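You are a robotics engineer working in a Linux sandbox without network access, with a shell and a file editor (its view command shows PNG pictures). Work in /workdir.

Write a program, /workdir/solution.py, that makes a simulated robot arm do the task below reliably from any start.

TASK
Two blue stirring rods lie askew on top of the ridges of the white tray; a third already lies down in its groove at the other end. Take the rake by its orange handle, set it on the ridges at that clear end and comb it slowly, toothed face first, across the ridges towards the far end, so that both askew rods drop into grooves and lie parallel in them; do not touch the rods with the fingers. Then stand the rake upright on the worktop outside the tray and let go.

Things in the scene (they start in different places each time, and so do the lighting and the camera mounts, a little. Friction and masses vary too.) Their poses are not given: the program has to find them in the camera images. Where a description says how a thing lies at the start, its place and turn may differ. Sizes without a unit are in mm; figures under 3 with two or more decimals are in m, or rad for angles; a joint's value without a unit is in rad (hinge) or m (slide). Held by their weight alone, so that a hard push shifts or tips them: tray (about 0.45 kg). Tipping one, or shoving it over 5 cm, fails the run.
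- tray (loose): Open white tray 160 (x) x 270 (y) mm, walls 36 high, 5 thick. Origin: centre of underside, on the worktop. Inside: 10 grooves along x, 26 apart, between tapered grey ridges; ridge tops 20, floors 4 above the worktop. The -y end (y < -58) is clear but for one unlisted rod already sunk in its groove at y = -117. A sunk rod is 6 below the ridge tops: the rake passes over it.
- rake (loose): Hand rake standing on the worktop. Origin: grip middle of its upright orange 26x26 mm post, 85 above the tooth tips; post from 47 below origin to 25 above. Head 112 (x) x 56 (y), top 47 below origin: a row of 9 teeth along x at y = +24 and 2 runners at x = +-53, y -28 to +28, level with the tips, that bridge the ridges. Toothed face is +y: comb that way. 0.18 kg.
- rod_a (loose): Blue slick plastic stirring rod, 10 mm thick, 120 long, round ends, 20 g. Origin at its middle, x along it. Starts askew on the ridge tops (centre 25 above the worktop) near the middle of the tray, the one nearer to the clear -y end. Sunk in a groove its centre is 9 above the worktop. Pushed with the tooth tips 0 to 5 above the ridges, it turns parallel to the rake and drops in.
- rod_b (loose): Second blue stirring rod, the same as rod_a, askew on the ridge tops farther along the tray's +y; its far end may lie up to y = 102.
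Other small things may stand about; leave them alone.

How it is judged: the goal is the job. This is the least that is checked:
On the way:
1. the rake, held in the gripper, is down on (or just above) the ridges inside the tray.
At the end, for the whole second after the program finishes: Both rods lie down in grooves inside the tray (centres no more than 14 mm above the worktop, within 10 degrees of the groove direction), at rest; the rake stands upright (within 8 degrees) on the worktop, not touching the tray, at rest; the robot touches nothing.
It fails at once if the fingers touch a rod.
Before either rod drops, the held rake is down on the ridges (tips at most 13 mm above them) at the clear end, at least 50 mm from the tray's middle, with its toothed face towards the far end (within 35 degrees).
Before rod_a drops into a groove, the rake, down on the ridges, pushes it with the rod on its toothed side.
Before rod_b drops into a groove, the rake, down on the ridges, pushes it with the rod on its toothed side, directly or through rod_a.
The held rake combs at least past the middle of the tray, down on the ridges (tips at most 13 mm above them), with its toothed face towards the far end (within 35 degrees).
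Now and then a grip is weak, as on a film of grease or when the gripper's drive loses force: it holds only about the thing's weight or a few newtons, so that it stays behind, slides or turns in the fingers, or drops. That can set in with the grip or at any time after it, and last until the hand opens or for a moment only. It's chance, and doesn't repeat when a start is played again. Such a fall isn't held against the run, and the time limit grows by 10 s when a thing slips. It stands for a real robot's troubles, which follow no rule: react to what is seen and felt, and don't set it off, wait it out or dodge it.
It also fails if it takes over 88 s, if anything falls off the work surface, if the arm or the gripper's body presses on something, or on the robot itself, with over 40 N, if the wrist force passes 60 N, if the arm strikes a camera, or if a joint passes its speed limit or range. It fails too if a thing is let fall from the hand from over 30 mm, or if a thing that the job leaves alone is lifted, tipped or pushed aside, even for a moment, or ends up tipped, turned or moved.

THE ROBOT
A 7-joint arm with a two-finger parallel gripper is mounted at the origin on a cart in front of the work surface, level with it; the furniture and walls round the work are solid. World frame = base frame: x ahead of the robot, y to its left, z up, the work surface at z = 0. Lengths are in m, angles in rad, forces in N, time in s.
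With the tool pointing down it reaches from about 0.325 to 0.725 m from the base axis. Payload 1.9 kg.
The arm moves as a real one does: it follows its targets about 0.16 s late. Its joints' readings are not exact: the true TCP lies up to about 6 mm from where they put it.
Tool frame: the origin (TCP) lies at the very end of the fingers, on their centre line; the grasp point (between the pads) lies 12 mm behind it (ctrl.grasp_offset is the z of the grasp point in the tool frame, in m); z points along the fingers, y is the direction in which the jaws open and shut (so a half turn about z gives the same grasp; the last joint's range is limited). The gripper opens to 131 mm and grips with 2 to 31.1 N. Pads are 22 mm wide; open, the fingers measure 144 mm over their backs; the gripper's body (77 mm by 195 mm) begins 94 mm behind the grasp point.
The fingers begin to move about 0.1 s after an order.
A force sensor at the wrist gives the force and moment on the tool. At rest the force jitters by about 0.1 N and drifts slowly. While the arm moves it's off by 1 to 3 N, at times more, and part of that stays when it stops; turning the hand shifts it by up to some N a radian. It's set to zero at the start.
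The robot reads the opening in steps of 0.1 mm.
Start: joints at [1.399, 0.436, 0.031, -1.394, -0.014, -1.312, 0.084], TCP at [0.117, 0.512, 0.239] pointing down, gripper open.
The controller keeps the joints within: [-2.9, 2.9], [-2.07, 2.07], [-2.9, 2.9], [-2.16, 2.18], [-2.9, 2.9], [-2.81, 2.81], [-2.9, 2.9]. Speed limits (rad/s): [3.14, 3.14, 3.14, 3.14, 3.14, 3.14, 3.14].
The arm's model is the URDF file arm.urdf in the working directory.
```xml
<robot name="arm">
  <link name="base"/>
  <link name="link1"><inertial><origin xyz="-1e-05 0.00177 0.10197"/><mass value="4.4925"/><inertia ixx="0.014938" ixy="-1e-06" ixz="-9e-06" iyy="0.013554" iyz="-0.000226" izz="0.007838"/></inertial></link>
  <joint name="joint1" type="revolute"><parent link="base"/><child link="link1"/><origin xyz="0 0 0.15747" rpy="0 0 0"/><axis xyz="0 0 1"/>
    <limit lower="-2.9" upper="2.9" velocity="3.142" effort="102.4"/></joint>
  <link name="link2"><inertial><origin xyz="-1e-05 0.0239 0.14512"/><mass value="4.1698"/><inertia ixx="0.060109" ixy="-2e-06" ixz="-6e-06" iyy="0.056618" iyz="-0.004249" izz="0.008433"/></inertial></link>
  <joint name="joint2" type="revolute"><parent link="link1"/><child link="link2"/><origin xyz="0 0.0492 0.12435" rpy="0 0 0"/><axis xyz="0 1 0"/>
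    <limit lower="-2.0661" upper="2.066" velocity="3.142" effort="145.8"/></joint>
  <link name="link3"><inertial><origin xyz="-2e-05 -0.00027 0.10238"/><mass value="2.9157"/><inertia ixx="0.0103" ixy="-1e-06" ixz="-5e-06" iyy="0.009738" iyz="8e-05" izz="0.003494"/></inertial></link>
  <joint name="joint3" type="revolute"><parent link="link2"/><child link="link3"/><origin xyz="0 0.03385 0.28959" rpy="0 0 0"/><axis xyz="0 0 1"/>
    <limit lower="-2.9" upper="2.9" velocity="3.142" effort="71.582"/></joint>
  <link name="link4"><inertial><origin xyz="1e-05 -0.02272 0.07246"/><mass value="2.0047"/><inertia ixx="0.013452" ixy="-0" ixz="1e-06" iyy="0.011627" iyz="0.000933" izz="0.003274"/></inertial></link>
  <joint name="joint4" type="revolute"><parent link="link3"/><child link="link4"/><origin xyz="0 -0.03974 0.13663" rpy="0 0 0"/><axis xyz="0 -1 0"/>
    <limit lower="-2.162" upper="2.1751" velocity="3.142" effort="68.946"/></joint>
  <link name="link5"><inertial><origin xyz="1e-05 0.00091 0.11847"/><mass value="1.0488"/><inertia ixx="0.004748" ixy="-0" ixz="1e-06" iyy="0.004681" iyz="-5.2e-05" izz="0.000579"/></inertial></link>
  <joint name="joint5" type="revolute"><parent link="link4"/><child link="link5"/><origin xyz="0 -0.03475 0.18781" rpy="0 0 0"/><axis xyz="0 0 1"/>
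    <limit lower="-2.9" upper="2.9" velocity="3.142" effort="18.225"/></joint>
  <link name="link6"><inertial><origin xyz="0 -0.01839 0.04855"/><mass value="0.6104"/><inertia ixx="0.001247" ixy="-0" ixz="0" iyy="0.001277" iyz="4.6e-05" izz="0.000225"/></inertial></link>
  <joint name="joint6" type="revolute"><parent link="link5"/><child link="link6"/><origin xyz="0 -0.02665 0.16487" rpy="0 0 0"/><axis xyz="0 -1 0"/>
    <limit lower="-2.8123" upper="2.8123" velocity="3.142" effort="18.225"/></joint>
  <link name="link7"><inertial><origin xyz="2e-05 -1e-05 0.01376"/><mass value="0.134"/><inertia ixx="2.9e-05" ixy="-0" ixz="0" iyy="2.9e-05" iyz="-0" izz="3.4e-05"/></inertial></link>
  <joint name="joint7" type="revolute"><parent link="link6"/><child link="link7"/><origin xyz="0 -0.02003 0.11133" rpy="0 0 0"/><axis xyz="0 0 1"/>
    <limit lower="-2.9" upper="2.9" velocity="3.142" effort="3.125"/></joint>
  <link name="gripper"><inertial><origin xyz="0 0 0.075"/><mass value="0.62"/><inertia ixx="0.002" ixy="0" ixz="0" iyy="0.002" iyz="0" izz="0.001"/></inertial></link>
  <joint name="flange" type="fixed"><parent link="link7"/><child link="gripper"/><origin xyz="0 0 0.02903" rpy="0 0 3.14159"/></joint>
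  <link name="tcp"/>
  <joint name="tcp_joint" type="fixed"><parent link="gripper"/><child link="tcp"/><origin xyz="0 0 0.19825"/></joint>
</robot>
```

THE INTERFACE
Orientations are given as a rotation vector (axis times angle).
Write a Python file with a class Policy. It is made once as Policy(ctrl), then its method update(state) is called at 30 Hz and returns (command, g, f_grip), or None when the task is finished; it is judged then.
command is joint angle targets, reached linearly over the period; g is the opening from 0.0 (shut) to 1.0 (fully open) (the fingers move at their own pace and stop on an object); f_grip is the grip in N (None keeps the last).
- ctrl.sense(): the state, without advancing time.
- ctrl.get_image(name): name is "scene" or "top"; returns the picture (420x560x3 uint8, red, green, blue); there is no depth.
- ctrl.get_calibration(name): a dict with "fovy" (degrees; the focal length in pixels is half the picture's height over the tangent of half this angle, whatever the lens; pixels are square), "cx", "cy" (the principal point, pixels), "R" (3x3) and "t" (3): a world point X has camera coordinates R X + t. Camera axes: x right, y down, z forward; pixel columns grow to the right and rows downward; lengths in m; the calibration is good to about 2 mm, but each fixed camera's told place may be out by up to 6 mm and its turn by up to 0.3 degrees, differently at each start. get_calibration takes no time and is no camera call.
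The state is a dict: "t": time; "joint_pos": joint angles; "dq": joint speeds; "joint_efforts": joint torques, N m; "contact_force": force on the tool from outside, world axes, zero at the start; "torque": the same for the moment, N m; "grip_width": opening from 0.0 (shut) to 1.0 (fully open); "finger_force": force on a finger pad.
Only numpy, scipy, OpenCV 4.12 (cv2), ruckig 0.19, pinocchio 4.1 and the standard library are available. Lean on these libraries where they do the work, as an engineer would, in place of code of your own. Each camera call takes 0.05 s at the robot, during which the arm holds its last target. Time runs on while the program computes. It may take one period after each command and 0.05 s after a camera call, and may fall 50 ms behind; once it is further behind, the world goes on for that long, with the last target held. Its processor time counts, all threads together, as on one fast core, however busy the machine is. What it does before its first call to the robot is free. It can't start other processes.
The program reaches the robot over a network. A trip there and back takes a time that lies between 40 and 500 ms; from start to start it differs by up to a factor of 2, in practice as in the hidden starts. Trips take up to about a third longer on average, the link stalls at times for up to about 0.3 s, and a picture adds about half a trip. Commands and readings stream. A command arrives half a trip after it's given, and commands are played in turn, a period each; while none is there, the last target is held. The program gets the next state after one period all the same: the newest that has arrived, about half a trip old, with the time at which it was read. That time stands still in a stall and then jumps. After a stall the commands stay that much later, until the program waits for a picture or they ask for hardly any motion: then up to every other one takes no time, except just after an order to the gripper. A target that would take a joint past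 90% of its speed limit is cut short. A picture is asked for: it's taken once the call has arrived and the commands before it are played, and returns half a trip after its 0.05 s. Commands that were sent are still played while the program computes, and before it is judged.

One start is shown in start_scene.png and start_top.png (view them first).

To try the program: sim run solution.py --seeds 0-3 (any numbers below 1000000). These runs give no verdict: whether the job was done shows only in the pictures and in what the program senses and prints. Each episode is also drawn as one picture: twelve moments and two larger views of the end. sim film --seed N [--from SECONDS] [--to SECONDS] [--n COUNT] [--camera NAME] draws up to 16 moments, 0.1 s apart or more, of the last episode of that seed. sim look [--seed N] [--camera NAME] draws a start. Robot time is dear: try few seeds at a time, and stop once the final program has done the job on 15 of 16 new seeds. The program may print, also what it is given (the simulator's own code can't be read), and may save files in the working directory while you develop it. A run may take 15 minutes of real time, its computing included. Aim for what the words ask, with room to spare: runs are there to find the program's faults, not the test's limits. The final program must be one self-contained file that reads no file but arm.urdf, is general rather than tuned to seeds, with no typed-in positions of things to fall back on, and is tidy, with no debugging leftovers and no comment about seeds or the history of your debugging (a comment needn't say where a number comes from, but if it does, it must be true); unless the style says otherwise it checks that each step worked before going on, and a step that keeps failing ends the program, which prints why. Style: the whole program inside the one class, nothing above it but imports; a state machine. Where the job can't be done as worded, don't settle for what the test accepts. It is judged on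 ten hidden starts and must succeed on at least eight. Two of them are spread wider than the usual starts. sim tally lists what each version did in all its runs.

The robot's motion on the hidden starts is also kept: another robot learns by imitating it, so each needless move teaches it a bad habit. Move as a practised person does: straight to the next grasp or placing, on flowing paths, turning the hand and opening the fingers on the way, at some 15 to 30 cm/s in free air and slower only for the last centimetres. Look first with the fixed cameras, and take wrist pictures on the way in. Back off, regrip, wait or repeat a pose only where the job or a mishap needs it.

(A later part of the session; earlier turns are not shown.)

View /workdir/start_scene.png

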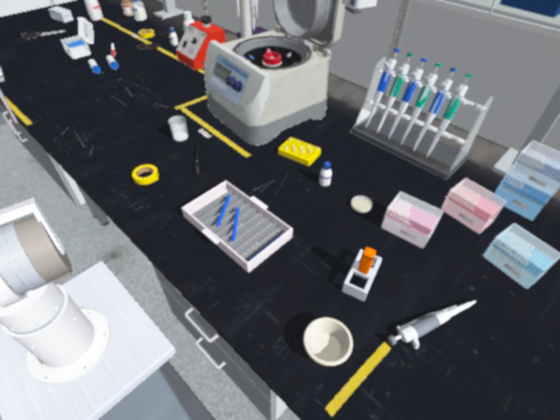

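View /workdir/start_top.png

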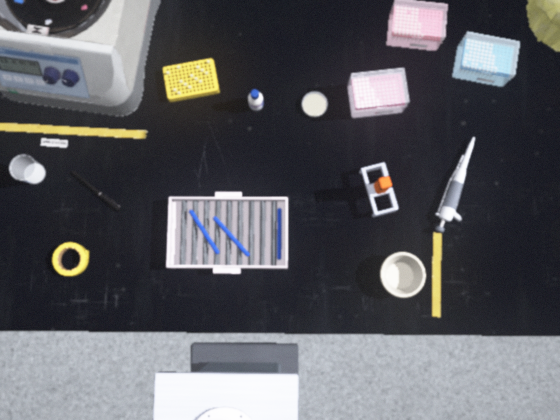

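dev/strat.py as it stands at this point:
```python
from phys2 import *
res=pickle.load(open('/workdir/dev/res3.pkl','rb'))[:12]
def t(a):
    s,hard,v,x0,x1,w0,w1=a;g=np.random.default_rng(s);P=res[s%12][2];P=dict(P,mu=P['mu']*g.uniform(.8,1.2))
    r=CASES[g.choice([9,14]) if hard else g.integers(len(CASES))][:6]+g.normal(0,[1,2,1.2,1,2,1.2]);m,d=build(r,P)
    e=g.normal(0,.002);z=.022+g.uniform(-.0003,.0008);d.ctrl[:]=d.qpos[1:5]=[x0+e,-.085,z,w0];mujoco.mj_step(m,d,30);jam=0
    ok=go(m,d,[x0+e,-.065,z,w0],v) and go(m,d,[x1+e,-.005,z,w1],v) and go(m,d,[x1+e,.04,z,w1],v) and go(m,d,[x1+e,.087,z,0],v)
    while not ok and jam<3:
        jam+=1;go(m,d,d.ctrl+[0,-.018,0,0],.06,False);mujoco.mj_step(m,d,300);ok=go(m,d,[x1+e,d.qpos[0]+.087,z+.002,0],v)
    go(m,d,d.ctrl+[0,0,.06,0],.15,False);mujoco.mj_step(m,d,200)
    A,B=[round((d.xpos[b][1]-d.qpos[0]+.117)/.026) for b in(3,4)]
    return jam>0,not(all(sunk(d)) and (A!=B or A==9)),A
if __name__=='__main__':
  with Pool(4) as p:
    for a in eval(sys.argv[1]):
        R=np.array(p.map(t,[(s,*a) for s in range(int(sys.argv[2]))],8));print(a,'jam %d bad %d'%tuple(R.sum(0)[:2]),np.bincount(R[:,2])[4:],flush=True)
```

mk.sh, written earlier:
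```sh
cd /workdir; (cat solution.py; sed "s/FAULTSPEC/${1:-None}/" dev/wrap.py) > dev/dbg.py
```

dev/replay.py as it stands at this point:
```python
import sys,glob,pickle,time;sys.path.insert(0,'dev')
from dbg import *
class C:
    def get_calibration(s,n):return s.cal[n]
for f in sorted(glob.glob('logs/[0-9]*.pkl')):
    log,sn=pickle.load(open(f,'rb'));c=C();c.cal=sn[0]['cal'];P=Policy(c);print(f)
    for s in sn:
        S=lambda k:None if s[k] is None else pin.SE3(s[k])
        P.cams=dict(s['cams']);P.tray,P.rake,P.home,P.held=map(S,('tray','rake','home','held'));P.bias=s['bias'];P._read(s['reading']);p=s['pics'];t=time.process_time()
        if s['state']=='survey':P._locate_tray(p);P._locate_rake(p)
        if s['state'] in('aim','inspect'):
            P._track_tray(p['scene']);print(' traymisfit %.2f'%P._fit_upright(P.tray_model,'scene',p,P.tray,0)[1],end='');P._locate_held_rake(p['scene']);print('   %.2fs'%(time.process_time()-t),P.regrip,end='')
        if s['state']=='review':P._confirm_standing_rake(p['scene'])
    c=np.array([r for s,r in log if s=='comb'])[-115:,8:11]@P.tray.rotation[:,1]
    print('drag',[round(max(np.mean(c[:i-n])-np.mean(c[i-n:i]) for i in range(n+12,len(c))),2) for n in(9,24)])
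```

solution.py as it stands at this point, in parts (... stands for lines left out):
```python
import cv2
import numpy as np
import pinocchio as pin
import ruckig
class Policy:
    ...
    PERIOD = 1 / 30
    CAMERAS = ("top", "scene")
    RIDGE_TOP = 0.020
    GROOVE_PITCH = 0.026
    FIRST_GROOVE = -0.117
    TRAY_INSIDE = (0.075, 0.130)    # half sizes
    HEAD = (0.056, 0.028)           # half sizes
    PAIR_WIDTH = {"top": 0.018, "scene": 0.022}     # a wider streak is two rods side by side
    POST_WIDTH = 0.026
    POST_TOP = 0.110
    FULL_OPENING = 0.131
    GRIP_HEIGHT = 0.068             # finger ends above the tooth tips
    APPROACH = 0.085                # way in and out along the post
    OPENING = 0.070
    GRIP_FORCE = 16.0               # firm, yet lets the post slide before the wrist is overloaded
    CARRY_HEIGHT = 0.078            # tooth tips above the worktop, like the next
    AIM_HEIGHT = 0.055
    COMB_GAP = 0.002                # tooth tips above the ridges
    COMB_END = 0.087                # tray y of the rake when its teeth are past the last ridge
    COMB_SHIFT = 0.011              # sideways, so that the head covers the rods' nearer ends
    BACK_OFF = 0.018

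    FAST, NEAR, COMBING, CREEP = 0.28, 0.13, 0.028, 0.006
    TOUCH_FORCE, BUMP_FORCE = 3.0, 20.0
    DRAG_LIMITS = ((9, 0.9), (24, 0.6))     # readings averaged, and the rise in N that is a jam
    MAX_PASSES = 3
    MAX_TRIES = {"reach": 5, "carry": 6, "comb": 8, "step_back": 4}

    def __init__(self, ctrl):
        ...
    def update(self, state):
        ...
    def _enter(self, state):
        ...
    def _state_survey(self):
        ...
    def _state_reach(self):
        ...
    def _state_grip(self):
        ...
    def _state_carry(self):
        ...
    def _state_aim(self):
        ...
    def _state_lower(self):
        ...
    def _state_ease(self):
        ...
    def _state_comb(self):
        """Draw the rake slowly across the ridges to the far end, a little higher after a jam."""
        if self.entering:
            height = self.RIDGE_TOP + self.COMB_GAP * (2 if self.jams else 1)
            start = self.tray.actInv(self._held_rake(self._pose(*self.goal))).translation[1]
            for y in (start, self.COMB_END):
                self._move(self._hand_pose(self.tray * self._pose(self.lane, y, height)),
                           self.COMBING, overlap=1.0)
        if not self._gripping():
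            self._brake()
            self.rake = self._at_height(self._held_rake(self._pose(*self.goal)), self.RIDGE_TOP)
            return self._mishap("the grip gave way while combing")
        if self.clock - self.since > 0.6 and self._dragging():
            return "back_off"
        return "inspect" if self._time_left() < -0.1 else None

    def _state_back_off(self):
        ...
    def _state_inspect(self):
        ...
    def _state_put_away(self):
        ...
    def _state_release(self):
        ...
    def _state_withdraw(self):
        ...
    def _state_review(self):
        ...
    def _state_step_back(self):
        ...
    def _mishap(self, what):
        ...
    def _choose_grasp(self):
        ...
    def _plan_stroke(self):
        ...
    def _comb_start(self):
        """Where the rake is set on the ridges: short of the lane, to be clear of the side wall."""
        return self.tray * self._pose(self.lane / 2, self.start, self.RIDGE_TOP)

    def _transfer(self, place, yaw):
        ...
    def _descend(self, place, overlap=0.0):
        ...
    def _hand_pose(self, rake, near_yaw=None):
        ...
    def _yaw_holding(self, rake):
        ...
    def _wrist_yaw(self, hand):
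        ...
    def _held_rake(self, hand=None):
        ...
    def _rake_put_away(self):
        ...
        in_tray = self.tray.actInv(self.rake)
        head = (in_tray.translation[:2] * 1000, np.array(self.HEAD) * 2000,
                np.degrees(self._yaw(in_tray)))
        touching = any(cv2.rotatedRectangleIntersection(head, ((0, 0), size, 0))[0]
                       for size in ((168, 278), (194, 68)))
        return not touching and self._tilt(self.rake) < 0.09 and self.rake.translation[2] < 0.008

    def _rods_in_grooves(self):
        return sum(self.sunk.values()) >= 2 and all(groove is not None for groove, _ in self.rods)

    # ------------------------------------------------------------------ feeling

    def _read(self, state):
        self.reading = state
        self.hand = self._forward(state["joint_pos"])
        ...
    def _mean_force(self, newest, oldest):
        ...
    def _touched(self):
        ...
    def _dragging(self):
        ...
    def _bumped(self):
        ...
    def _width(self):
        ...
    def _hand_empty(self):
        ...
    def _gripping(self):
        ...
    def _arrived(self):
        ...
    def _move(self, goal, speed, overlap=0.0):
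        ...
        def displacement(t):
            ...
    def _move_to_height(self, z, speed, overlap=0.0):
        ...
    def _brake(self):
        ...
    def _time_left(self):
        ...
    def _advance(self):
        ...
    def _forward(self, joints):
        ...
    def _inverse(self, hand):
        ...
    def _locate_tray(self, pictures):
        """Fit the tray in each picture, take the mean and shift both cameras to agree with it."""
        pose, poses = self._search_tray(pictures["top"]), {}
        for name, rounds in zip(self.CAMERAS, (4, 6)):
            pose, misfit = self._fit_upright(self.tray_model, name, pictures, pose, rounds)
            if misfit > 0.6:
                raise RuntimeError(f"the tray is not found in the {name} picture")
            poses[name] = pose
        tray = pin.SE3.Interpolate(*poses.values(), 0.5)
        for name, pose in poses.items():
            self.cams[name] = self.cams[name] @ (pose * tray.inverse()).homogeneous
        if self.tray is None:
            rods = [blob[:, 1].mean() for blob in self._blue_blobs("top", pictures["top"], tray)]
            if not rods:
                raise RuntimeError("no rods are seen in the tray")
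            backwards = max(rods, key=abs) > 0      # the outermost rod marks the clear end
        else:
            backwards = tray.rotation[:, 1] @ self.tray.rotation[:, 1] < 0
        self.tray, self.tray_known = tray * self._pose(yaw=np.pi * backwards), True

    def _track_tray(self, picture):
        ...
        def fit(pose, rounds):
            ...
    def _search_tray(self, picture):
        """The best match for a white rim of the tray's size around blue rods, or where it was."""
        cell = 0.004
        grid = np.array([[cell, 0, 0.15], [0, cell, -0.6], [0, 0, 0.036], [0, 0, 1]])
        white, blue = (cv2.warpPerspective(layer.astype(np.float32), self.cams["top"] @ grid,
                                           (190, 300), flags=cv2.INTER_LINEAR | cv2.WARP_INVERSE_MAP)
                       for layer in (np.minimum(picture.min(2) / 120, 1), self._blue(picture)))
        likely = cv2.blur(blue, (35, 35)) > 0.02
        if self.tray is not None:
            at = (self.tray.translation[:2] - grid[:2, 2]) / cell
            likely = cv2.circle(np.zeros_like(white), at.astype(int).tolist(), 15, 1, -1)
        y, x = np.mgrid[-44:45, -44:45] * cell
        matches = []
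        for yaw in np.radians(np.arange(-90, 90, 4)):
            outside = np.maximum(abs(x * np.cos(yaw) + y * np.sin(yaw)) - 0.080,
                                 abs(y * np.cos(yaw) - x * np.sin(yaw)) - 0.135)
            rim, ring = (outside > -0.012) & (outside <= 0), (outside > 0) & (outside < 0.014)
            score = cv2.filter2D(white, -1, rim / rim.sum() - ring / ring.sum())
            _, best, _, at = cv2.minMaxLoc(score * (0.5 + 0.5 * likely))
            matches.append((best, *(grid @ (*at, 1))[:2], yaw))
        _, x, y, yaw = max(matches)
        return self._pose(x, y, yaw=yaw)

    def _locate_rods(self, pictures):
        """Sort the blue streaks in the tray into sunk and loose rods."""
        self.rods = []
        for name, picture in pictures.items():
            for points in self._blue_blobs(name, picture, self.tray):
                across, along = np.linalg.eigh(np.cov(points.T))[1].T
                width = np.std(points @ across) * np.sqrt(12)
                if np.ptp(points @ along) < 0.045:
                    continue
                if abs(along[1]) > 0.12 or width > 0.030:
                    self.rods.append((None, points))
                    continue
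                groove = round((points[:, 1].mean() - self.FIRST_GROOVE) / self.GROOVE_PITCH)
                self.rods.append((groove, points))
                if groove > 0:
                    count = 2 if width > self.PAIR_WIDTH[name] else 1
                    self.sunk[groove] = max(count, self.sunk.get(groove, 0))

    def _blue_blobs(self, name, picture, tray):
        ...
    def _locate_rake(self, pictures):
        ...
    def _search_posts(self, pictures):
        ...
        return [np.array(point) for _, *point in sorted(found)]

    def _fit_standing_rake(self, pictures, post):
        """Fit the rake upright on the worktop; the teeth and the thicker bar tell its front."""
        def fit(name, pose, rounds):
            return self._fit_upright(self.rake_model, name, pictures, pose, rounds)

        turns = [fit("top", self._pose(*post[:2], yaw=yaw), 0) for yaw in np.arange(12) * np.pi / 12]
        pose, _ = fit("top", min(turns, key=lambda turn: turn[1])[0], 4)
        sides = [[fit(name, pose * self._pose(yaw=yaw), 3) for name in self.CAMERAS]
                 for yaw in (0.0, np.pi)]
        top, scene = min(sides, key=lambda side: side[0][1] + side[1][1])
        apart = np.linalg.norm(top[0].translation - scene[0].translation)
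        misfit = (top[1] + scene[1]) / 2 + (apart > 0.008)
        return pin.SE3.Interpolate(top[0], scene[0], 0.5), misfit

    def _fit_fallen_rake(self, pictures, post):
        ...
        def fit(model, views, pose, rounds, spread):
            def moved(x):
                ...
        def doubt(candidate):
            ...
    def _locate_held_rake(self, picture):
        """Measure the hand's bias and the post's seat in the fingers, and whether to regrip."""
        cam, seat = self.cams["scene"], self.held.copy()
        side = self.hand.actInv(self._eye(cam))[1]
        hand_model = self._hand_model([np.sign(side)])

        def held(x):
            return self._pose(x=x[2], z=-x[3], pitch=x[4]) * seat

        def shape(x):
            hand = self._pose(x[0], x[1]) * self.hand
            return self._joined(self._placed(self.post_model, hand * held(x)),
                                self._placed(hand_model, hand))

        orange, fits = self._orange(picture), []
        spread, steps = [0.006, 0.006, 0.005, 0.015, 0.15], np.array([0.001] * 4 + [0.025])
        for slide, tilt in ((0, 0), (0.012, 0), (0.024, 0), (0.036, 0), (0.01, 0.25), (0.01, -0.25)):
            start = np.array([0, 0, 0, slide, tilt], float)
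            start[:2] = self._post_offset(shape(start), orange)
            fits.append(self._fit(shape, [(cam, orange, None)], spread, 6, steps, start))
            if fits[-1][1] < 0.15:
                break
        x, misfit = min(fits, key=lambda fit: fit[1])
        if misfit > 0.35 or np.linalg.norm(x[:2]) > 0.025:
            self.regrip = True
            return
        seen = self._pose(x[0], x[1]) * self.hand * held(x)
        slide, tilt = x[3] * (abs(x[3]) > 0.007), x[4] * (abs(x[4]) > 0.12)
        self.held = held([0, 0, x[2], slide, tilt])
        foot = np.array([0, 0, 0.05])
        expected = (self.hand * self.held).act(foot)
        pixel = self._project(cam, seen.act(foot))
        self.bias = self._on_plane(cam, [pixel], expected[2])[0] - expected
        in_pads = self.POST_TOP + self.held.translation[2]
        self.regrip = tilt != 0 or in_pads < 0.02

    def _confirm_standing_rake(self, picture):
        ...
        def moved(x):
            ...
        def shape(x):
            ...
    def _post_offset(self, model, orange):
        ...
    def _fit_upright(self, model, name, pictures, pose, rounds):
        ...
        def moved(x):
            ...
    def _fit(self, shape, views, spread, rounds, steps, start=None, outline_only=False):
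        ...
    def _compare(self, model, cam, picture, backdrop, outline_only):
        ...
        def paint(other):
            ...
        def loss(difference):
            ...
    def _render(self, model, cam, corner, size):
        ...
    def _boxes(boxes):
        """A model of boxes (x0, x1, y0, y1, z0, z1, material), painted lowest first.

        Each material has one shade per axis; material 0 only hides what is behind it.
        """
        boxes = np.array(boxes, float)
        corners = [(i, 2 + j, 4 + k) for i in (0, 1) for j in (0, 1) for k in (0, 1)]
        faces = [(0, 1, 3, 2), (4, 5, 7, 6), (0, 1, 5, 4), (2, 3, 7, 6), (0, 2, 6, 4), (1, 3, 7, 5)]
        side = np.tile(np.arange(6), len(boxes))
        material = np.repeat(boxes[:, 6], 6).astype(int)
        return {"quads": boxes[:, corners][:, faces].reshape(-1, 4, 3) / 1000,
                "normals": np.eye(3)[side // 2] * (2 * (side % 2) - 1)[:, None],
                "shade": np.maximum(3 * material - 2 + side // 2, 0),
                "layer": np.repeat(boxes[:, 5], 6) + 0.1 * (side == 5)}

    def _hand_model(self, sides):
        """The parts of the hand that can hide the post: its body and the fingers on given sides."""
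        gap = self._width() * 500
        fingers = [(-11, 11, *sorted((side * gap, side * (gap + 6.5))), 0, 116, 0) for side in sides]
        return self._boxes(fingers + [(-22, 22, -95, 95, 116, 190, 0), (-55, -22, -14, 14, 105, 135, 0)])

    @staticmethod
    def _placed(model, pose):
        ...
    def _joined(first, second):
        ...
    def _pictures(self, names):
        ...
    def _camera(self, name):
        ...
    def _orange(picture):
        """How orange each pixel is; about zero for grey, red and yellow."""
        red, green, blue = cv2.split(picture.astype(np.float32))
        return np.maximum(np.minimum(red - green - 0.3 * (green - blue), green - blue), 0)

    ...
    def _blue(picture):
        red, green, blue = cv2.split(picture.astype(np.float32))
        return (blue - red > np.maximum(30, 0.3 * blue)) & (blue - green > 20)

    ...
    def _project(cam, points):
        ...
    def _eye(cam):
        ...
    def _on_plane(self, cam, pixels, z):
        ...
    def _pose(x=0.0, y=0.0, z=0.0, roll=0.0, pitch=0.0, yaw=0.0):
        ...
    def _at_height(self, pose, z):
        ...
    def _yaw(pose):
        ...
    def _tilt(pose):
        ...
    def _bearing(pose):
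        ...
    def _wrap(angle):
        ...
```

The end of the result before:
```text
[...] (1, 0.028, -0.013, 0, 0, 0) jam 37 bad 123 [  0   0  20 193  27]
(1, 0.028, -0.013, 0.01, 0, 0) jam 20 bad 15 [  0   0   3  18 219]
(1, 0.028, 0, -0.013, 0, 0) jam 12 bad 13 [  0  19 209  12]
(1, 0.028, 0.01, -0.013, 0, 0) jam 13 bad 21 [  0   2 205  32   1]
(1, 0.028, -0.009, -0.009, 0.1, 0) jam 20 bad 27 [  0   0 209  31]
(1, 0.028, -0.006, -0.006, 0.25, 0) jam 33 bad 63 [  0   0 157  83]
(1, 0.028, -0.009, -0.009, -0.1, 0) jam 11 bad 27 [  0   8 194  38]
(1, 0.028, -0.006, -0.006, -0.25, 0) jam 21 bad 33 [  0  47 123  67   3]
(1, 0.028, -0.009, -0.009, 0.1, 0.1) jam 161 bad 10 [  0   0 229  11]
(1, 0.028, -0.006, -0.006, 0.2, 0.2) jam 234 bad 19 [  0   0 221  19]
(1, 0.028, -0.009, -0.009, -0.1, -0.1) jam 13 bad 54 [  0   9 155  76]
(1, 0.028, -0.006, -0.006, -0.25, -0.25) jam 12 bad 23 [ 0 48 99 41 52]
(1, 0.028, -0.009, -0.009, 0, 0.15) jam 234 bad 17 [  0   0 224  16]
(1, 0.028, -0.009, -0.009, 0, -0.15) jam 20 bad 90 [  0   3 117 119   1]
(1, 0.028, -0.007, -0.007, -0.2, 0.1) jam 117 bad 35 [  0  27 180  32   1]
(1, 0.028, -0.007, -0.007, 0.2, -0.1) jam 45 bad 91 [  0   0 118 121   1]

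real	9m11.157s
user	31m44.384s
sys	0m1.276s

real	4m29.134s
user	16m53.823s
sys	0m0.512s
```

```bash
cd /workdir; time python3 dev/strat.py "[(h,*a) for a in((.028,-.012,-.012,0,0),(.028,0,-.013,0,0),(.02,0,-.013,0,0),(.02,0,-.011,0,0),(.02,-.005,-.013,0,0),(.02,0,-.013,-.15,0)) for h in(1,0)]" 600
```

```text
(1, 0.028, -0.012, -0.012, 0, 0) jam 26 bad 60 [  0   0 534  66]
(0, 0.028, -0.012, -0.012, 0, 0) jam 9 bad 9 [  2 315 268  15]
(1, 0.028, 0, -0.013, 0, 0) jam 20 bad 31 [  0  53 517  30]
(0, 0.028, 0, -0.013, 0, 0) jam 10 bad 5 [  5 295 290  10]
(1, 0.02, 0, -0.013, 0, 0) jam 14 bad 36 [  0  52 522  26]
(0, 0.02, 0, -0.013, 0, 0) jam 10 bad 12 [  3 300 283  13   1]
(1, 0.02, 0, -0.011, 0, 0) jam 15 bad 55 [  0  48 502  49   1]
(0, 0.02, 0, -0.011, 0, 0) jam 7 bad 16 [  4 289 286  19   2]
(1, 0.02, -0.005, -0.013, 0, 0) jam 4 bad 29 [  0  16 557  27]
(0, 0.02, -0.005, -0.013, 0, 0) jam 6 bad 10 [  3 337 248  12]
(1, 0.02, 0, -0.013, -0.15, 0) jam 12 bad 43 [  0  87 462  46   5]
(0, 0.02, 0, -0.013, -0.15, 0) jam 13 bad 8 [  7 279 279  34   1]

real	6m27.185s
user	25m10.708s
sys	0m0.746s
```

```bash
cd /workdir; python3 - <<'E'
s=open('solution.py').read()
def rep(a,b):
    global s
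    assert s.count(a)==1,(s.count(a),a)
    s=s.replace(a,b)
i=s.index('        """Draw the rake slowly');j=s.index("        if not self._gripping():\n            self._brake()")
s=s[:i]+'''        """Draw the rake slowly across the ridges to the far end, a little higher after a jam.

        Up to the tray's middle it also drifts sideways, towards the rods' nearer ends: that turns
        the first rod before it can roll into the second and share a groove with it.
        """
        if self.entering:
            height = self.RIDGE_TOP + self.COMB_GAP * (2 if self.jams else 1)
            here = self.tray.actInv(self._held_rake(self._pose(*self.goal))).translation[1]
            middle, end = (self._hand_pose(self.tray * self._pose(self.lane, y, height))
                           for y in (max(here, -0.005), self.COMB_END))
            self._move_to_height(middle[2], self.NEAR)
            self._move(middle, self.COMBING, overlap=1.0)
            self._move(end, self.COMBING, overlap=0.145)
'''+s[j:]
rep("0.28, 0.13, 0.028, 0.006","0.28, 0.13, 0.026, 0.006")
rep("COMB_SHIFT = 0.011 ","COMB_SHIFT = 0.012 ")
rep('''ridges: short of the lane, to be clear of the side wall."""''','''ridges: near the centre line, well clear of the walls."""''')
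rep("self.lane / 2,","self.lane / 5,")
open('solution.py','w').write(s)
E
sed -n 1,400p solution.py; awk 'length>100{print FILENAME": "FNR}' solution.py; wc -l solution.py
```

```text
import cv2
import numpy as np
import pinocchio as pin
import ruckig


class Policy:
    """Combs two askew rods into the grooves of a tray with a hand rake.

    A state machine; each state is a method `_state_<name>`. When all goes well they run:

        survey, reach, grip, carry, aim, lower, ease, comb, inspect,
        put_away, release, withdraw, review, done

    A jammed rod makes the rake back off, inspect and comb on. A missed, weak or lost grip leads to
    release and review, which finds the rake and reaches for it again, by way of step_back and
    survey if it is not where it last stood.

    Things are located by fitting rendered box models to the pictures. The rake's frame has its
    origin under the post at the level of the tooth tips. The hand's frame is the tool frame
    turned z up, with the jaws along y. Lengths are in m, except the box models' (mm).
    """

    PERIOD = 1 / 30
    CAMERAS = ("top", "scene")

    RIDGE_TOP = 0.020
    GROOVE_PITCH = 0.026
    FIRST_GROOVE = -0.117
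    TRAY_INSIDE = (0.075, 0.130)    # half sizes
    HEAD = (0.056, 0.028)           # half sizes
    PAIR_WIDTH = {"top": 0.018, "scene": 0.022}     # a wider streak is two rods side by side
    POST_WIDTH = 0.026
    POST_TOP = 0.110
    FULL_OPENING = 0.131

    GRIP_HEIGHT = 0.068             # finger ends above the tooth tips
    APPROACH = 0.085                # way in and out along the post
    OPENING = 0.070
    GRIP_FORCE = 16.0               # firm, yet lets the post slide before the wrist is overloaded
    CARRY_HEIGHT = 0.078            # tooth tips above the worktop, like the next
    AIM_HEIGHT = 0.055
    COMB_GAP = 0.002                # tooth tips above the ridges
    COMB_END = 0.087                # tray y of the rake when its teeth are past the last ridge
    COMB_SHIFT = 0.012              # sideways, so that the head covers the rods' nearer ends
    BACK_OFF = 0.018

    FAST, NEAR, COMBING, CREEP = 0.28, 0.13, 0.026, 0.006
    TOUCH_FORCE, BUMP_FORCE = 3.0, 20.0
    DRAG_LIMITS = ((9, 0.9), (24, 0.6))     # readings averaged, and the rise in N that is a jam
    MAX_PASSES = 3
    MAX_TRIES = {"reach": 5, "carry": 6, "comb": 8, "step_back": 4}

    def __init__(self, ctrl):
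        cv2.setNumThreads(1)
        self.ctrl = ctrl
        self.arm = pin.buildModelFromUrdf("arm.urdf")
        self.arm_data = self.arm.createData()
        self.tcp_id = self.arm.getFrameId("tcp")
        self.flip = pin.SE3(np.diag([1.0, -1.0, -1.0]), np.zeros(3))

        self.rake_model = self._boxes(
            [(x - 2.5, x + 2.5, 23, 27, 0, 26, 3) for x in range(-44, 45, 11)]
            + [(-50, 50, 18, 28.5, 26, 38, 1), (-50, 50, -28, -19.3, 30, 38, 1),
               (-15, 15, -19.3, 18, 30, 38, 1), (49.7, 56.3, -28, 28.5, 0, 38, 1),
               (-56.3, -49.7, -28, 28.5, 0, 38, 1), (-12, 12, -12, 12, 38, 44, 1),
               (-12, 12, -12, 12, 44, 109, 2)])
        self.post_model = self._boxes([(-12.2, 12.2, -9.5, 9.5, 45, 109.5, 1),
                                       (-9.5, 9.5, -12.2, 12.2, 45, 109.5, 1)])
        self.tray_model = self._boxes(
            [(-75, 75, -130, 130, 0, 12, 2), (-80, 80, -135, -130, 0, 36, 1),
             (-80, 80, 130, 135, 0, 36, 1), (-80, -75, -130, 130, 0, 36, 1),
             (75, 80, -130, 130, 0, 36, 1), (80, 93, -30, 30, 32, 36, 1),
             (-93, -80, -30, 30, 32, 36, 1)])

        self.cams = {name: self._camera(name) for name in self.CAMERAS}
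        self.backdrop = {}          # the first pictures with the rake painted out
        self.tray = None
        self.tray_known = False
        self.rake = None            # where the rake last stood
        self.home = None            # where it stood at the start
        self.last_yaw = 0.0         # how it was turned when it left the hand
        self.held = None            # the rake in the hand's frame
        self.bias = np.zeros(3)     # the hand as the cameras see it less where the joints put it
        self.rods = []              # (groove number or None if loose, points in the tray's frame)
        self.sunk = {}              # how many combed rods have been seen in each groove
        self.combed = False
        self.regrip = False
        self.surface = 0.0          # hand height at which the rake meets what is below it
        self.lane = 0.0             # tray x along which the rake combs
        self.start = 0.0            # tray y at which it is set down
        self.passes = 0             # strokes that reached the far end
        self.drag = {}              # the force against the stroke, by time of reading
        self.jams = 0               # since the last grip

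        self.reading = None
        self.hand = None
        self.forces = []            # (time, force) over the last second
        self.joints = None
        self.clock = 0.0
        self.legs = []              # (start time, duration, displacement as a function of time)
        self.origin = self.target = self.goal = None    # x, y, z, roll, pitch, yaw of the hand
        self.velocity = np.zeros(6)
        self.opening = self.OPENING

        self.state, self.entering, self.since = "survey", True, 0.0
        self.tries = dict.fromkeys(self.MAX_TRIES, 0)

    def update(self, state):
        self._read(state)
        try:
            while self.state != "done":
                following = getattr(self, "_state_" + self.state)()
                self.entering = False
                if following is None:
                    return self._advance(), self.opening / self.FULL_OPENING, self.GRIP_FORCE
                self._enter(following)
            print("Done: the rods lie in grooves and the rake stands on the worktop.")
        except RuntimeError as reason:
            print(f"Gave up in state '{self.state}': {reason}.")
        return None

    def _enter(self, state):
        if state in self.tries:
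            self.tries[state] += 1
            if self.tries[state] > self.MAX_TRIES[state]:
                raise RuntimeError(f"the job is not done after {self.MAX_TRIES[state]} tries "
                                   f"at '{state}'")
        self.state, self.entering, self.since = state, True, self.clock

    # ------------------------------------------------------------------ states

    def _state_survey(self):
        """With the arm out of the way, locate the tray, the rods and the rake."""
        pictures = self._pictures(self.CAMERAS)
        self._locate_tray(pictures)
        self._locate_rake(pictures)
        self.sunk.clear()
        self._locate_rods(pictures)
        self._plan_stroke()
        self.combed = self.combed and self._rods_in_grooves()
        if self.passes >= self.MAX_PASSES and not self.combed and self._rake_put_away():
            raise RuntimeError(f"the rods are not all in grooves after {self.passes} strokes")
        return "done" if self.combed and self._rake_put_away() else "reach"

    def _state_reach(self):
        """Bring the open hand over the post and down around it."""
        if self.entering:
            self.held, yaw = self._choose_grasp()
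            grasp = self._hand_pose(self.rake, yaw)
            above = self._hand_pose(self.rake * self._pose(z=self.APPROACH), yaw)
            self._move(above, self.FAST)
            self._move(grasp, self.NEAR, overlap=0.4)
        if self._bumped():
            return self._mishap("the hand met something on its way to the post")
        return "grip" if self._time_left() < 0.1 else None

    def _state_grip(self):
        """Close, and check that the post is between the pads and firmly held."""
        self.opening = 0.0
        waited = self.clock - self.since
        if self._gripping() and self._arrived():
            self.held.translation[2] = (self.rake.translation[2] - self.hand.translation[2]) \
                / self.rake.rotation[2, 2]
            self.regrip, self.jams = False, 0
            return "put_away" if self.combed else "carry"
        if self._hand_empty() or waited > 1.6:
            return self._mishap("no firm grip on the post")
        return None

    def _state_carry(self):
        """Lift the rake and bring it over the clear end, teeth towards the far end."""
        if self.entering:
            start = self._comb_start()
            self._transfer(start, self._yaw_holding(start))
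            self._move(self._hand_pose(self._at_height(start, self.AIM_HEIGHT)), self.NEAR,
                       overlap=0.45)
        if self._hand_empty() or self._bumped():
            return self._mishap("the rake slipped or caught on the way to the tray")
        return "aim" if self._time_left() < -0.15 else None

    def _state_aim(self):
        """See how the rake really hangs before it goes in between the tray's walls."""
        picture = self._pictures(["scene"])["scene"]
        self._track_tray(picture)
        self._locate_held_rake(picture)
        return "lower"

    def _state_lower(self):
        """Set the rake on the ridges, by feel over the last millimetres."""
        if self.entering:
            self._descend(self._comb_start())
        if self._hand_empty():
            return self._mishap("the rake slipped out over the tray")
        touched = self._touched()
        if not (touched or self._bumped() or self._arrived()):
            return None
        self.rake = self._at_height(self._held_rake(), self.RIDGE_TOP)
        if not touched or self.regrip:
            return self._mishap("the rake does not sit well in the hand")
        return "ease"

    def _state_ease(self):
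        """Take the pressure off the ridges, so that combing does not drag the tray."""
        height = self.hand.translation[2]
        if self.entering:
            self.surface, self.drag = height, {}
            self._brake()
            self._move_to_height(height + self.COMB_GAP, self.NEAR)
        self.surface = min(self.surface, height)
        if height > self.surface + 0.3 * self.COMB_GAP or self.clock - self.since > 1.2:
            self.held.translation[2] += self.RIDGE_TOP - (
                self._held_rake().translation[2] - height + self.surface)
            return "comb"
        return None

    def _state_comb(self):
        """Draw the rake slowly across the ridges to the far end, a little higher after a jam.

        Up to the tray's middle it also drifts sideways, towards the rods' nearer ends: that turns
        the first rod before it can roll into the second and share a groove with it.
        """
        if self.entering:
            height = self.RIDGE_TOP + self.COMB_GAP * (2 if self.jams else 1)
            here = self.tray.actInv(self._held_rake(self._pose(*self.goal))).translation[1]
            middle, end = (self._hand_pose(self.tray * self._pose(self.lane, y, height))
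                           for y in (max(here, -0.005), self.COMB_END))
            self._move_to_height(middle[2], self.NEAR)
            self._move(middle, self.COMBING, overlap=1.0)
            self._move(end, self.COMBING, overlap=0.145)
        if not self._gripping():
            self._brake()
            self.rake = self._at_height(self._held_rake(self._pose(*self.goal)), self.RIDGE_TOP)
            return self._mishap("the grip gave way while combing")
        if self.clock - self.since > 0.6 and self._dragging():
            return "back_off"
        return "inspect" if self._time_left() < -0.1 else None

    def _state_back_off(self):
        """Stop pushing a pinched rod, so that it can fall into its groove."""
        if self.entering:
            print("Recovering: the rake has caught on something.")
            self.jams += 1
            self._brake()
            self._move(self.goal - np.r_[self.BACK_OFF * self.tray.rotation[:, 1], 0, 0, 0],
                       self.NEAR)
        return "inspect" if self._time_left() < -0.2 else None

    def _state_inspect(self):
        """Check that the rake is well held, has reached the end and has left no rod behind."""
        pictures = self._pictures(["scene"])
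        self.rake = self._at_height(self._held_rake(), self.RIDGE_TOP)
        self._track_tray(pictures["scene"])
        self._locate_rods(pictures)
        self._locate_held_rake(pictures["scene"])
        at_end = self.tray.actInv(self.rake).translation[1] > self.COMB_END - 0.008
        rod_left = any(groove is None for groove, _ in self.rods)
        self.passes += int(at_end)
        self.combed = at_end and (not rod_left or self.passes >= self.MAX_PASSES)
        if not self.tray_known:
            return self._mishap("the tray is not where it was")
        if self.regrip or (self.jams > 1 and not at_end):
            return self._mishap("the rake does not sit well in the hand")
        if self.combed:
            return "put_away"
        return "carry" if at_end else "comb"

    def _state_put_away(self):
        """Stand the rake on its old footprint, whichever way round takes less turning."""
        if self.entering:
            places = [self.home, self.home * self._pose(yaw=np.pi)]
            place = min(places, key=lambda p: abs(self._yaw_holding(p) - self.goal[5]))
            self._transfer(place, self._yaw_holding(place))
            self._descend(place, overlap=0.45)
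        if self._hand_empty():
            return self._mishap("the rake slipped out on the way to the worktop")
        touched = self._touched()
        if not (touched or self._bumped() or self._arrived()):
            return None
        self.rake = self._at_height(self._held_rake(), 0.0)
        if not touched:
            return self._mishap("the rake did not meet the worktop where expected")
        self._brake()
        self._move_to_height(self.hand.translation[2], self.NEAR)
        return "release"

    def _state_release(self):
        """Open the hand as soon as the arm has stopped, and check that it opens."""
        if self.entering:
            self.last_yaw = self._yaw(self._held_rake())
        if self._time_left() > 0:
            return None
        self.opening = self.OPENING
        if self._width() > self.POST_WIDTH + 0.006:
            return "withdraw"
        if self.clock - self.since > 3.0:
            raise RuntimeError("the gripper does not open")
        return None

    def _state_withdraw(self):
        """Draw the open hand up clear of the post."""
        if self.entering:
            clear = self.rake.translation[2] + self.GRIP_HEIGHT + self.APPROACH
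            self._move_to_height(max(clear, self.goal[2]), self.FAST)
        return "review" if self._time_left() < -0.1 else None

    def _state_review(self):
        """Check that the rake stands where it was left, and whether the job is done."""
        pictures = self._pictures(self.CAMERAS)
        if not (self.tray_known and self._confirm_standing_rake(pictures["scene"])):
            return "step_back"
        if not (self.combed and self._rake_put_away()):
            return "reach"
        self._locate_rods(pictures)
        return "done" if self._rods_in_grooves() else "step_back"

    def _state_step_back(self):
        """Swing the arm aside, away from the cameras, for a clear view."""
        if self.entering:
            x, y, _ = self.tray.translation
            side = np.arctan2(y, x) + 0.65
            yaw = np.clip(self.goal[5], side - 2.0, side + 2.0)
            self._move_to_height(max(self.goal[2], 0.18), self.FAST)
            self._move(np.array([0.42 * np.cos(side), 0.42 * np.sin(side), 0.2, 0, 0, yaw]),
                       self.FAST, overlap=0.4)
        return "survey" if self._time_left() < 0 else None

    def _mishap(self, what):
        print(f"Recovering: {what}.")
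        self._brake()
        return "release"

    # ------------------------------------------------------------------ planning

    def _choose_grasp(self):
        """The rake's pose in the hand and the hand's yaw that suit both the pick and the place.

        Jaws on the post's front and back are preferred: the pads then bear the combing push.
        """
        place = self.home if self.combed else self._comb_start()
        options = []
        for quarter, penalty in enumerate((0.0, 2.0, 3.0, 2.2)):
            held = self._pose(z=-self.GRIP_HEIGHT, yaw=quarter * np.pi / 2)
            pick, put = (self._wrist_yaw(pose * held.inverse()) for pose in (self.rake, place))
            if all(abs(yaw - self._bearing(pose)) < 2.7
                   for yaw, pose in ((pick, self.rake), (put, place))):
                cost = penalty + abs(put - pick) + 0.3 * abs(pick - self.goal[5])
                options.append((cost, quarter, held, pick))
        return min(options)[2:]

    def _plan_stroke(self):
        """Choose the lane, and a start midway between the near wall and the first loose rod."""
        ends = [points[points[:, 1].argmin()] for groove, points in self.rods if groove is None]
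        x, y = min(ends, key=lambda end: end[1], default=(0.0, 0.0))
        self.lane = self.COMB_SHIFT * np.sign(x)
        self.start = (np.clip(y, -0.058, -0.035) - self.TRAY_INSIDE[1]) / 2

    def _comb_start(self):
        """Where the rake is set on the ridges: near the centre line, well clear of the walls."""
        return self.tray * self._pose(self.lane / 5, self.start, self.RIDGE_TOP)

    def _transfer(self, place, yaw):
        """Up to carrying height and across to above a place."""
        rise = self.CARRY_HEIGHT - self._held_rake().translation[2]
        self._move_to_height(self.goal[2] + max(rise, 0.0), self.FAST)
        self._move(self._hand_pose(self._at_height(place, self.CARRY_HEIGHT), yaw), self.FAST,
                   overlap=0.4)

    def _descend(self, place, overlap=0.0):
        """Down to just above a place, then creep on through the height it is expected at."""
        pose = self._hand_pose(place)
        self.surface = pose[2]
        pose[2] += 0.003
        self._move(pose, self.NEAR, overlap)
        self._move_to_height(self.surface - 0.008, self.CREEP, overlap=0.1)

    def _hand_pose(self, rake, near_yaw=None):
        """The hand pose that puts the rake, as held, at the given pose."""
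        hand = rake * self.held.inverse()
        roll, pitch, yaw = pin.rpy.matrixToRpy(hand.rotation)
        near_yaw = self.goal[5] if near_yaw is None else near_yaw
        return np.r_[hand.translation - self.bias, roll, pitch,
                     near_yaw + self._wrap(yaw - near_yaw)]

    def _yaw_holding(self, rake):
        """The hand's yaw for a pose of the held rake; infinite past the wrist's range."""
        yaw = self._wrist_yaw(rake * self.held.inverse())
        return yaw if abs(yaw - self._bearing(rake)) < 2.8 else np.inf

    def _wrist_yaw(self, hand):
        """The hand's yaw, counted within a half turn of the last joint's middle."""
        bearing = self._bearing(hand)
        return bearing + self._wrap(self._yaw(hand) - bearing)

    def _held_rake(self, hand=None):
        rake = (self.hand if hand is None else hand) * self.held
        return pin.SE3(rake.rotation, rake.translation + self.bias)

    def _rake_put_away(self):
        """Whether the rake stands upright on the worktop, clear of the tray and its tabs."""
solution.py: 574
solution.py: 663
solution.py: 711
solution.py: 865
solution.py: 866
940 solution.py
```

```bash
cd /workdir; python3 - <<'E'
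s=open('solution.py').read()
def rep(a,b):
    global s
    assert s.count(a)==1,(s.count(a),a)
    s=s.replace(a,b)
rep("""nearer ends: that turns
        the first rod before it can roll into the second and share a groove with it.""","""nearer ends: that helps
        to turn the first rod before it rolls into the second and shares a groove with it.""")
rep("apart > 0.008","apart > 0.012")
rep('''        white, blue = (cv2.warpPerspective(layer.astype(np.float32), self.cams["top"] @ grid,
                                           (190, 300), flags=cv2.INTER_LINEAR | cv2.WARP_INVERSE_MAP)
''','''        flags = cv2.INTER_LINEAR | cv2.WARP_INVERSE_MAP
        white, blue = (cv2.warpPerspective(layer.astype(np.float32), self.cams["top"] @ grid,
                                           (190, 300), flags=flags)
''')
rep('''yaw=yaw), 0) for yaw in np.arange(12) * np.pi / 12]''','''yaw=yaw), 0)
                 for yaw in np.arange(12) * np.pi / 12]''')
rep('''        for slide, tilt in ((0, 0), (0.012, 0), (0.024, 0), (0.036, 0), (0.01, 0.25), (0.01, -0.25)):
''','''        guesses = (0, 0), (0.012, 0), (0.024, 0), (0.036, 0), (0.01, 0.25), (0.01, -0.25)
        for slide, tilt in guesses:
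''')
rep('''        fingers = [(-11, 11, *sorted((side * gap, side * (gap + 6.5))), 0, 116, 0) for side in sides]
        return self._boxes(fingers + [(-22, 22, -95, 95, 116, 190, 0), (-55, -22, -14, 14, 105, 135, 0)])
''','''        fingers = [(-11, 11, *sorted((side * gap, side * (gap + 6.5))), 0, 116, 0)
                   for side in sides]
        return self._boxes(fingers + [(-22, 22, -95, 95, 116, 190, 0),
                                      (-55, -22, -14, 14, 105, 135, 0)])
''')
rep('''        faces = [(0, 1, 3, 2), (4, 5, 7, 6), (0, 1, 5, 4), (2, 3, 7, 6), (0, 2, 6, 4), (1, 3, 7, 5)]''','''        faces = [(0, 1, 3, 2), (4, 5, 7, 6), (0, 1, 5, 4), (2, 3, 7, 6), (0, 2, 6, 4), (1, 3, 7, 5)]''')
open('solution.py','w').write(s)
E
awk 'length>100{print FILENAME": "FNR}' solution.py
cat > dev/gain.py <<'E'
import sys,glob,pickle;sys.path.insert(0,'.')
from solution import *
class C:
    def get_calibration(s,n):return s.cal[n]
    def get_image(s,n):return np.clip(s.p[n]*np.array(s.g),0,255).astype(np.uint8)
    def sense(s):return s.st
for f in sorted(glob.glob('logs/[0-9]*.pkl')):
    log,sn=pickle.load(open(f,'rb'));c=C();c.cal=sn[0]['cal'];c.p=sn[0]['pics'];c.st=sn[0]['reading'];o=[]
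    for g in([1]*3,[.6]*3,[1.35]*3,[1.1,1,.85],[.88,1,1.12]):
        c.g=g;P=Policy(c);r=P.update(c.st)
        if r is None:o.append('FAIL');continue
        v=np.r_[P.tray.translation[:2]*1e3,P._yaw(P.tray)*57,P.rake.translation[:2]*1e3,P._yaw(P.rake)*57,P.lane*1e3,P.start*1e3]
        if not o:v0=v
        o.append('%.1f/%d'%(abs(v-v0).max(),sum(g is None for g,_ in P.rods)))
    print(f,o)
E
OMP_NUM_THREADS=1 python3 dev/gain.py
```

```text
logs/421_77.pkl ['0.0/4', '0.1/4', '0.5/4', '1.1/4', '1.1/4']
logs/453_-7.pkl ['0.0/4', '0.2/4', '0.4/4', '0.1/4', '1.1/4']
logs/467_22.pkl ['0.0/4', '0.1/4', '0.3/4', '0.1/4', '1.2/2']
logs/479_8.pkl ['0.0/4', '0.2/4', '0.4/4', '0.1/4', '0.1/3']
logs/494_84.pkl ['0.0/4', '0.1/4', '0.6/4', '0.2/4', '1.1/4']
logs/495_36.pkl ['0.0/4', '0.1/4', '0.4/4', '0.8/4', '0.3/4']
logs/502_112.pkl ['0.0/4', '0.1/4', '0.6/4', '0.1/4', '0.1/4']
logs/511_13.pkl ['0.0/4', '0.1/4', '0.3/4', '0.1/4', '0.1/4']
logs/540_36.pkl ['0.0/4', '0.1/4', '0.6/4', '1.1/4', '0.3/4']
logs/554_15.pkl ['0.0/4', '0.4/4', '0.7/4', '0.1/4', '0.1/4']
logs/557_24.pkl ['0.0/4', '0.1/4', '0.5/4', '1.1/4', '1.2/4']
logs/559_8.pkl ['0.0/4', '0.1/4', '0.4/4', '0.1/4', '1.2/4']
logs/607_53.pkl ['0.0/4', '0.5/4', '0.5/4', '0.1/4', '1.1/4']
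Gave up in state 'survey': the tray is not found in the top picture.
logs/610_89.pkl ['0.0/4', '0.4/4', 'FAIL', '0.1/4', '0.2/4']
Gave up in state 'survey': the tray is not found in the top picture.
logs/626_44.pkl ['0.0/4', '0.1/4', 'FAIL', '0.2/4', '1.4/4']
logs/648_96.pkl ['0.0/4', '0.2/4', '0.3/4', '0.3/4', '0.8/4']
logs/653_37.pkl ['0.0/4', '0.6/4', '0.4/4', '0.8/4', '1.3/4']
```

```bash
cd /workdir; python3 - <<'E'
import pickle,numpy as np,cv2,sys
sys.path.insert(0,'.')
from solution import *
class C:
    def get_calibration(s,n):return s.cal[n]
for id in('610_89','626_44'):
  for g in(1,1.35):
    log,sn=pickle.load(open('logs/%s.pkl'%id,'rb'));c=C();c.cal=sn[0]['cal'];P=Policy(c);im=np.clip(sn[0]['pics']['top']*float(g),0,255).astype(np.uint8)
    T=P._search_tray(im);print(T.translation,P._blue(im).sum(),np.median(im,(0,1)),P._fit_upright(P.tray_model,'top',{'top':im},T,4)[1])
E
```

```text
[0.61  0.088 0.   ] 1392 [34. 34. 40.] 0.15768218674559598
[0.898 0.484 0.   ] 1559 [45. 45. 54.] 1.0025543317089225
[0.622 0.044 0.   ] 1155 [36. 35. 41.] 0.08958104662017059
[0.894 0.448 0.   ] 1295 [48. 47. 55.] 0.9440609455561227
```

```bash
cd /workdir; python3 - <<'E'
s=open('solution.py').read()
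def rep(a,b):
    global s
    assert s.count(a)==1,(s.count(a),a)
    s=s.replace(a,b)
i=s.index("        pose, poses = self._search_tray");j=s.index("        tray = pin.SE3.Interpolate")
s=s[:i]+'''        for guess in self._search_tray(pictures["top"]):
            top, misfit = self._fit_upright(self.tray_model, "top", pictures, guess, 4)
            if misfit < 0.6:
                break
        else:
            raise RuntimeError("the tray is not found in the top picture")
        scene, misfit = self._fit_upright(self.tray_model, "scene", pictures, top, 6)
        if misfit > 0.6:
            raise RuntimeError("the tray is not found in the scene picture")
'''+s[j:]
rep("Interpolate(*poses.values(), 0.5)\n        for name, pose in poses.items():","Interpolate(top, scene, 0.5)\n        for name, pose in zip(self.CAMERAS, (top, scene)):")
rep('"""The best match for a white rim of the tray\'s size around blue rods, or where it was."""','"""Matches for a white rim of the tray\'s size, best first, near rods or where it was."""')
rep('''        matches = []
        for yaw in np.radians(np.arange(-90, 90, 4)):
''','''        yaws, scores = np.radians(np.arange(-90, 90, 4)), []
        for yaw in yaws:
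''')
i=s.index("            score = cv2.filter2D");j=s.index("    def _locate_rods")
s=s[:i]+'''            scores.append(cv2.filter2D(white, -1, rim / rim.sum() - ring / ring.sum()))
        best, turn = np.max(scores, axis=0) * (0.5 + 0.5 * likely), np.argmax(scores, axis=0)
        for _ in range(4):
            at = cv2.minMaxLoc(best)[3]
            yield self._pose(*(grid @ (*at, 1))[:2], yaw=yaws[turn[at[::-1]]])
            cv2.circle(best, at, 15, -1, -1)

'''+s[j:]
rep('''        red, green, blue = cv2.split(picture.astype(np.float32))
        return (blue''','''        """Which pixels are blue, once the light's tint is taken out of the mid greys."""
        sample = picture[::4, ::4].reshape(-1, 3)
        greys = sample[(sample.min(1) > 60) & (sample.max(1) < 240)]
        tint = np.median(greys / greys.mean(1, keepdims=True), axis=0) if len(greys) else 1.0
        red, green, blue = cv2.split((picture / tint).astype(np.float32))
        return (blue''')
open('solution.py','w').write(s)
E
OMP_NUM_THREADS=1 python3 dev/gain.py; sh dev/mk.sh; OMP_NUM_THREADS=1 python3 - <<'E'
import pickle,numpy as np,glob,sys
sys.path.insert(0,'.')
from solution import *
class C:
    def get_calibration(s,n):return s.cal[n]
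for f in sorted(glob.glob('logs/[0-9]*.pkl')):
    log,sn=pickle.load(open(f,'rb'));c=C();c.cal=sn[0]['cal'];p=Policy(c);s=[s for s in sn if 'top' in s['pics']][-1]
    p.cams=s['cams'];p.tray=pin.SE3(s['tray']);p._locate_rods(s['pics']);print(f,p.sunk,p._rods_in_grooves())
E
```

```text
logs/421_77.pkl ['0.0/4', '0.1/4', '0.5/4', '0.1/4', '0.2/4']
logs/453_-7.pkl ['0.0/4', '0.2/4', '0.4/4', '0.1/4', '0.1/4']
logs/467_22.pkl ['0.0/4', '0.1/4', '0.3/4', '0.1/4', '0.0/4']
logs/479_8.pkl ['0.0/4', '0.2/4', '0.4/4', '0.1/4', '0.1/4']
logs/494_84.pkl ['0.0/4', '0.1/4', '0.6/4', '0.2/4', '0.1/4']
logs/495_36.pkl ['0.0/4', '0.1/4', '0.4/4', '0.0/4', '0.1/4']
logs/502_112.pkl ['0.0/4', '0.1/4', '0.6/4', '0.1/4', '0.1/4']
logs/511_13.pkl ['0.0/4', '0.1/4', '0.3/4', '0.1/4', '0.1/4']
logs/540_36.pkl ['0.0/4', '0.1/4', '0.6/4', '0.0/4', '0.3/4']
logs/554_15.pkl ['0.0/4', '0.4/4', '0.7/4', '0.1/4', '0.1/4']
logs/557_24.pkl ['0.0/4', '0.1/4', '1.0/4', '0.1/4', '0.1/4']
logs/559_8.pkl ['0.0/4', '0.1/4', '0.4/4', '0.1/4', '0.0/4']
logs/607_53.pkl ['0.0/4', '0.5/4', '0.5/4', '0.1/4', '0.0/4']
logs/610_89.pkl ['0.0/4', '0.4/4', '0.8/4', '0.1/4', '0.2/4']
logs/626_44.pkl ['0.0/4', '0.1/4', '0.6/4', '0.2/4', '0.3/4']
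logs/648_96.pkl ['0.0/4', '0.2/4', '0.3/4', '0.1/4', '0.1/4']
logs/653_37.pkl ['0.0/4', '0.6/4', '0.4/4', '0.8/4', '0.9/4']
logs/421_77.pkl {8: 1, 5: 1} True
logs/453_-7.pkl {7: 1, 6: 1} True
logs/467_22.pkl {9: 1} False
logs/479_8.pkl {5: 1, 9: 1} True
logs/494_84.pkl {5: 1, 9: 1} True
logs/495_36.pkl {9: 1, 5: 1} True
logs/502_112.pkl {8: 1, 6: 1} True
logs/511_13.pkl {9: 1, 6: 1} True
logs/540_36.pkl {9: 1, 5: 1} True
logs/554_15.pkl {9: 1, 4: 1} True
logs/557_24.pkl {6: 1, 9: 1} True
logs/559_8.pkl {6: 2} True
logs/607_53.pkl {6: 1, 5: 1} True
logs/610_89.pkl {8: 1, 5: 1} True
logs/626_44.pkl {8: 1, 7: 1} True
logs/648_96.pkl {6: 1, 5: 1} True
logs/653_37.pkl {6: 1, 8: 1} True
```

```bash
cd /workdir; python3 - <<'E'
s=open('solution.py').read()
def rep(a,b):
    global s
    assert s.count(a)==1,(s.count(a),a)
    s=s.replace(a,b)
rep('''        self.combed = self.combed and self._rods_in_grooves()
        if self.passes >= self.MAX_PASSES and not self.combed and self._rake_put_away():
            raise RuntimeError(f"the rods are not all in grooves after {self.passes} strokes")
        return "done" if self.combed and self._rake_put_away() else "reach"
''','''        if not self._rake_put_away():
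            self.combed = self.combed and not self._rod_loose()
            return "reach"
        if self.combed and self._rods_in_grooves():
            return "done"
        if self.passes >= self.MAX_PASSES:
            raise RuntimeError(f"the rods are not all in grooves after {self.passes} strokes")
        self.combed = False
        return "reach"
''')
rep('''        rod_left = any(groove is None for groove, _ in self.rods)
''','')
rep("(not rod_left or","(not self._rod_loose() or")
rep('''    def _rods_in_grooves(self):
        return sum(self.sunk.values()) >= 2 and all(groove is not None for groove, _ in self.rods)
''','''    def _rod_loose(self):
        return any(groove is None for groove, _ in self.rods)

    def _rods_in_grooves(self):
        return sum(self.sunk.values()) >= 2 and not self._rod_loose()
''')
open('solution.py','w').write(s)
E
awk 'length>100{print FILENAME": "FNR}' solution.py; sim run solution.py --seeds 100-107
```

```text
seed 100: ran (25.93 s, 0.7 s of it while the program computed)
  peaks (forces smoothed over 0.04 s; joint_speed as a share of its limit): {'wrist_N': 10.42, 'joint_speed': 0.57}
  printed:
    Done: the rods lie in grooves and the rake stands on the worktop.
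seed 101: ran (24.75 s, 0.56 s of it while the program computed)
  peaks (forces smoothed over 0.04 s; joint_speed as a share of its limit): {'wrist_N': 12.64, 'joint_speed': 0.57}
  printed:
    Done: the rods lie in grooves and the rake stands on the worktop.
seed 102: ran (26.84 s, 0.63 s of it while the program computed)
  peaks (forces smoothed over 0.04 s; joint_speed as a share of its limit): {'wrist_N': 12.5, 'joint_speed': 0.59}
  printed:
    Done: the rods lie in grooves and the rake stands on the worktop.
seed 103: ran (25.97 s, 0.69 s of it while the program computed)
  peaks (forces smoothed over 0.04 s; joint_speed as a share of its limit): {'wrist_N': 8.17, 'joint_speed': 0.21}
  printed:
    Done: the rods lie in grooves and the rake stands on the worktop.
seed 104: ran (26.07 s, 0.73 s of it while the program computed)
  peaks (forces smoothed over 0.04 s; joint_speed as a share of its limit): {'wrist_N': 10.66, 'joint_speed': 0.26}
  printed:
    Done: the rods lie in grooves and the rake stands on the worktop.
seed 105: ran (26.55 s, 0.59 s of it while the program computed)
  peaks (forces smoothed over 0.04 s; joint_speed as a share of its limit): {'wrist_N': 15.03, 'joint_speed': 0.49}
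  printed:
    Done: the rods lie in grooves and the rake stands on the worktop.
seed 106: ran (24.33 s, 0.65 s of it while the program computed)
  peaks (forces smoothed over 0.04 s; joint_speed as a share of its limit): {'wrist_N': 2.86, 'joint_speed': 0.42}
  printed:
    Done: the rods lie in grooves and the rake stands on the worktop.
seed 107: ran (26.77 s, 0.82 s of it while the program computed)
  peaks (forces smoothed over 0.04 s; joint_speed as a share of its limit): {'wrist_N': 8.17, 'joint_speed': 0.4}
  printed:
    Done: the rods lie in grooves and the rake stands on the worktop.
seed 100 drawn, picture: /workdir/pics/film_42_100.png
seed 101 drawn, picture: /workdir/pics/film_42_101.png
seed 102 drawn, picture: /workdir/pics/film_42_102.png
seed 103 drawn, picture: /workdir/pics/film_42_103.png
seed 104 drawn, picture: /workdir/pics/film_42_104.png
seed 105 drawn, picture: /workdir/pics/film_42_105.png
seed 106 drawn, picture: /workdir/pics/film_42_106.png
seed 107 drawn, picture: /workdir/pics/film_42_107.png
8 run
```

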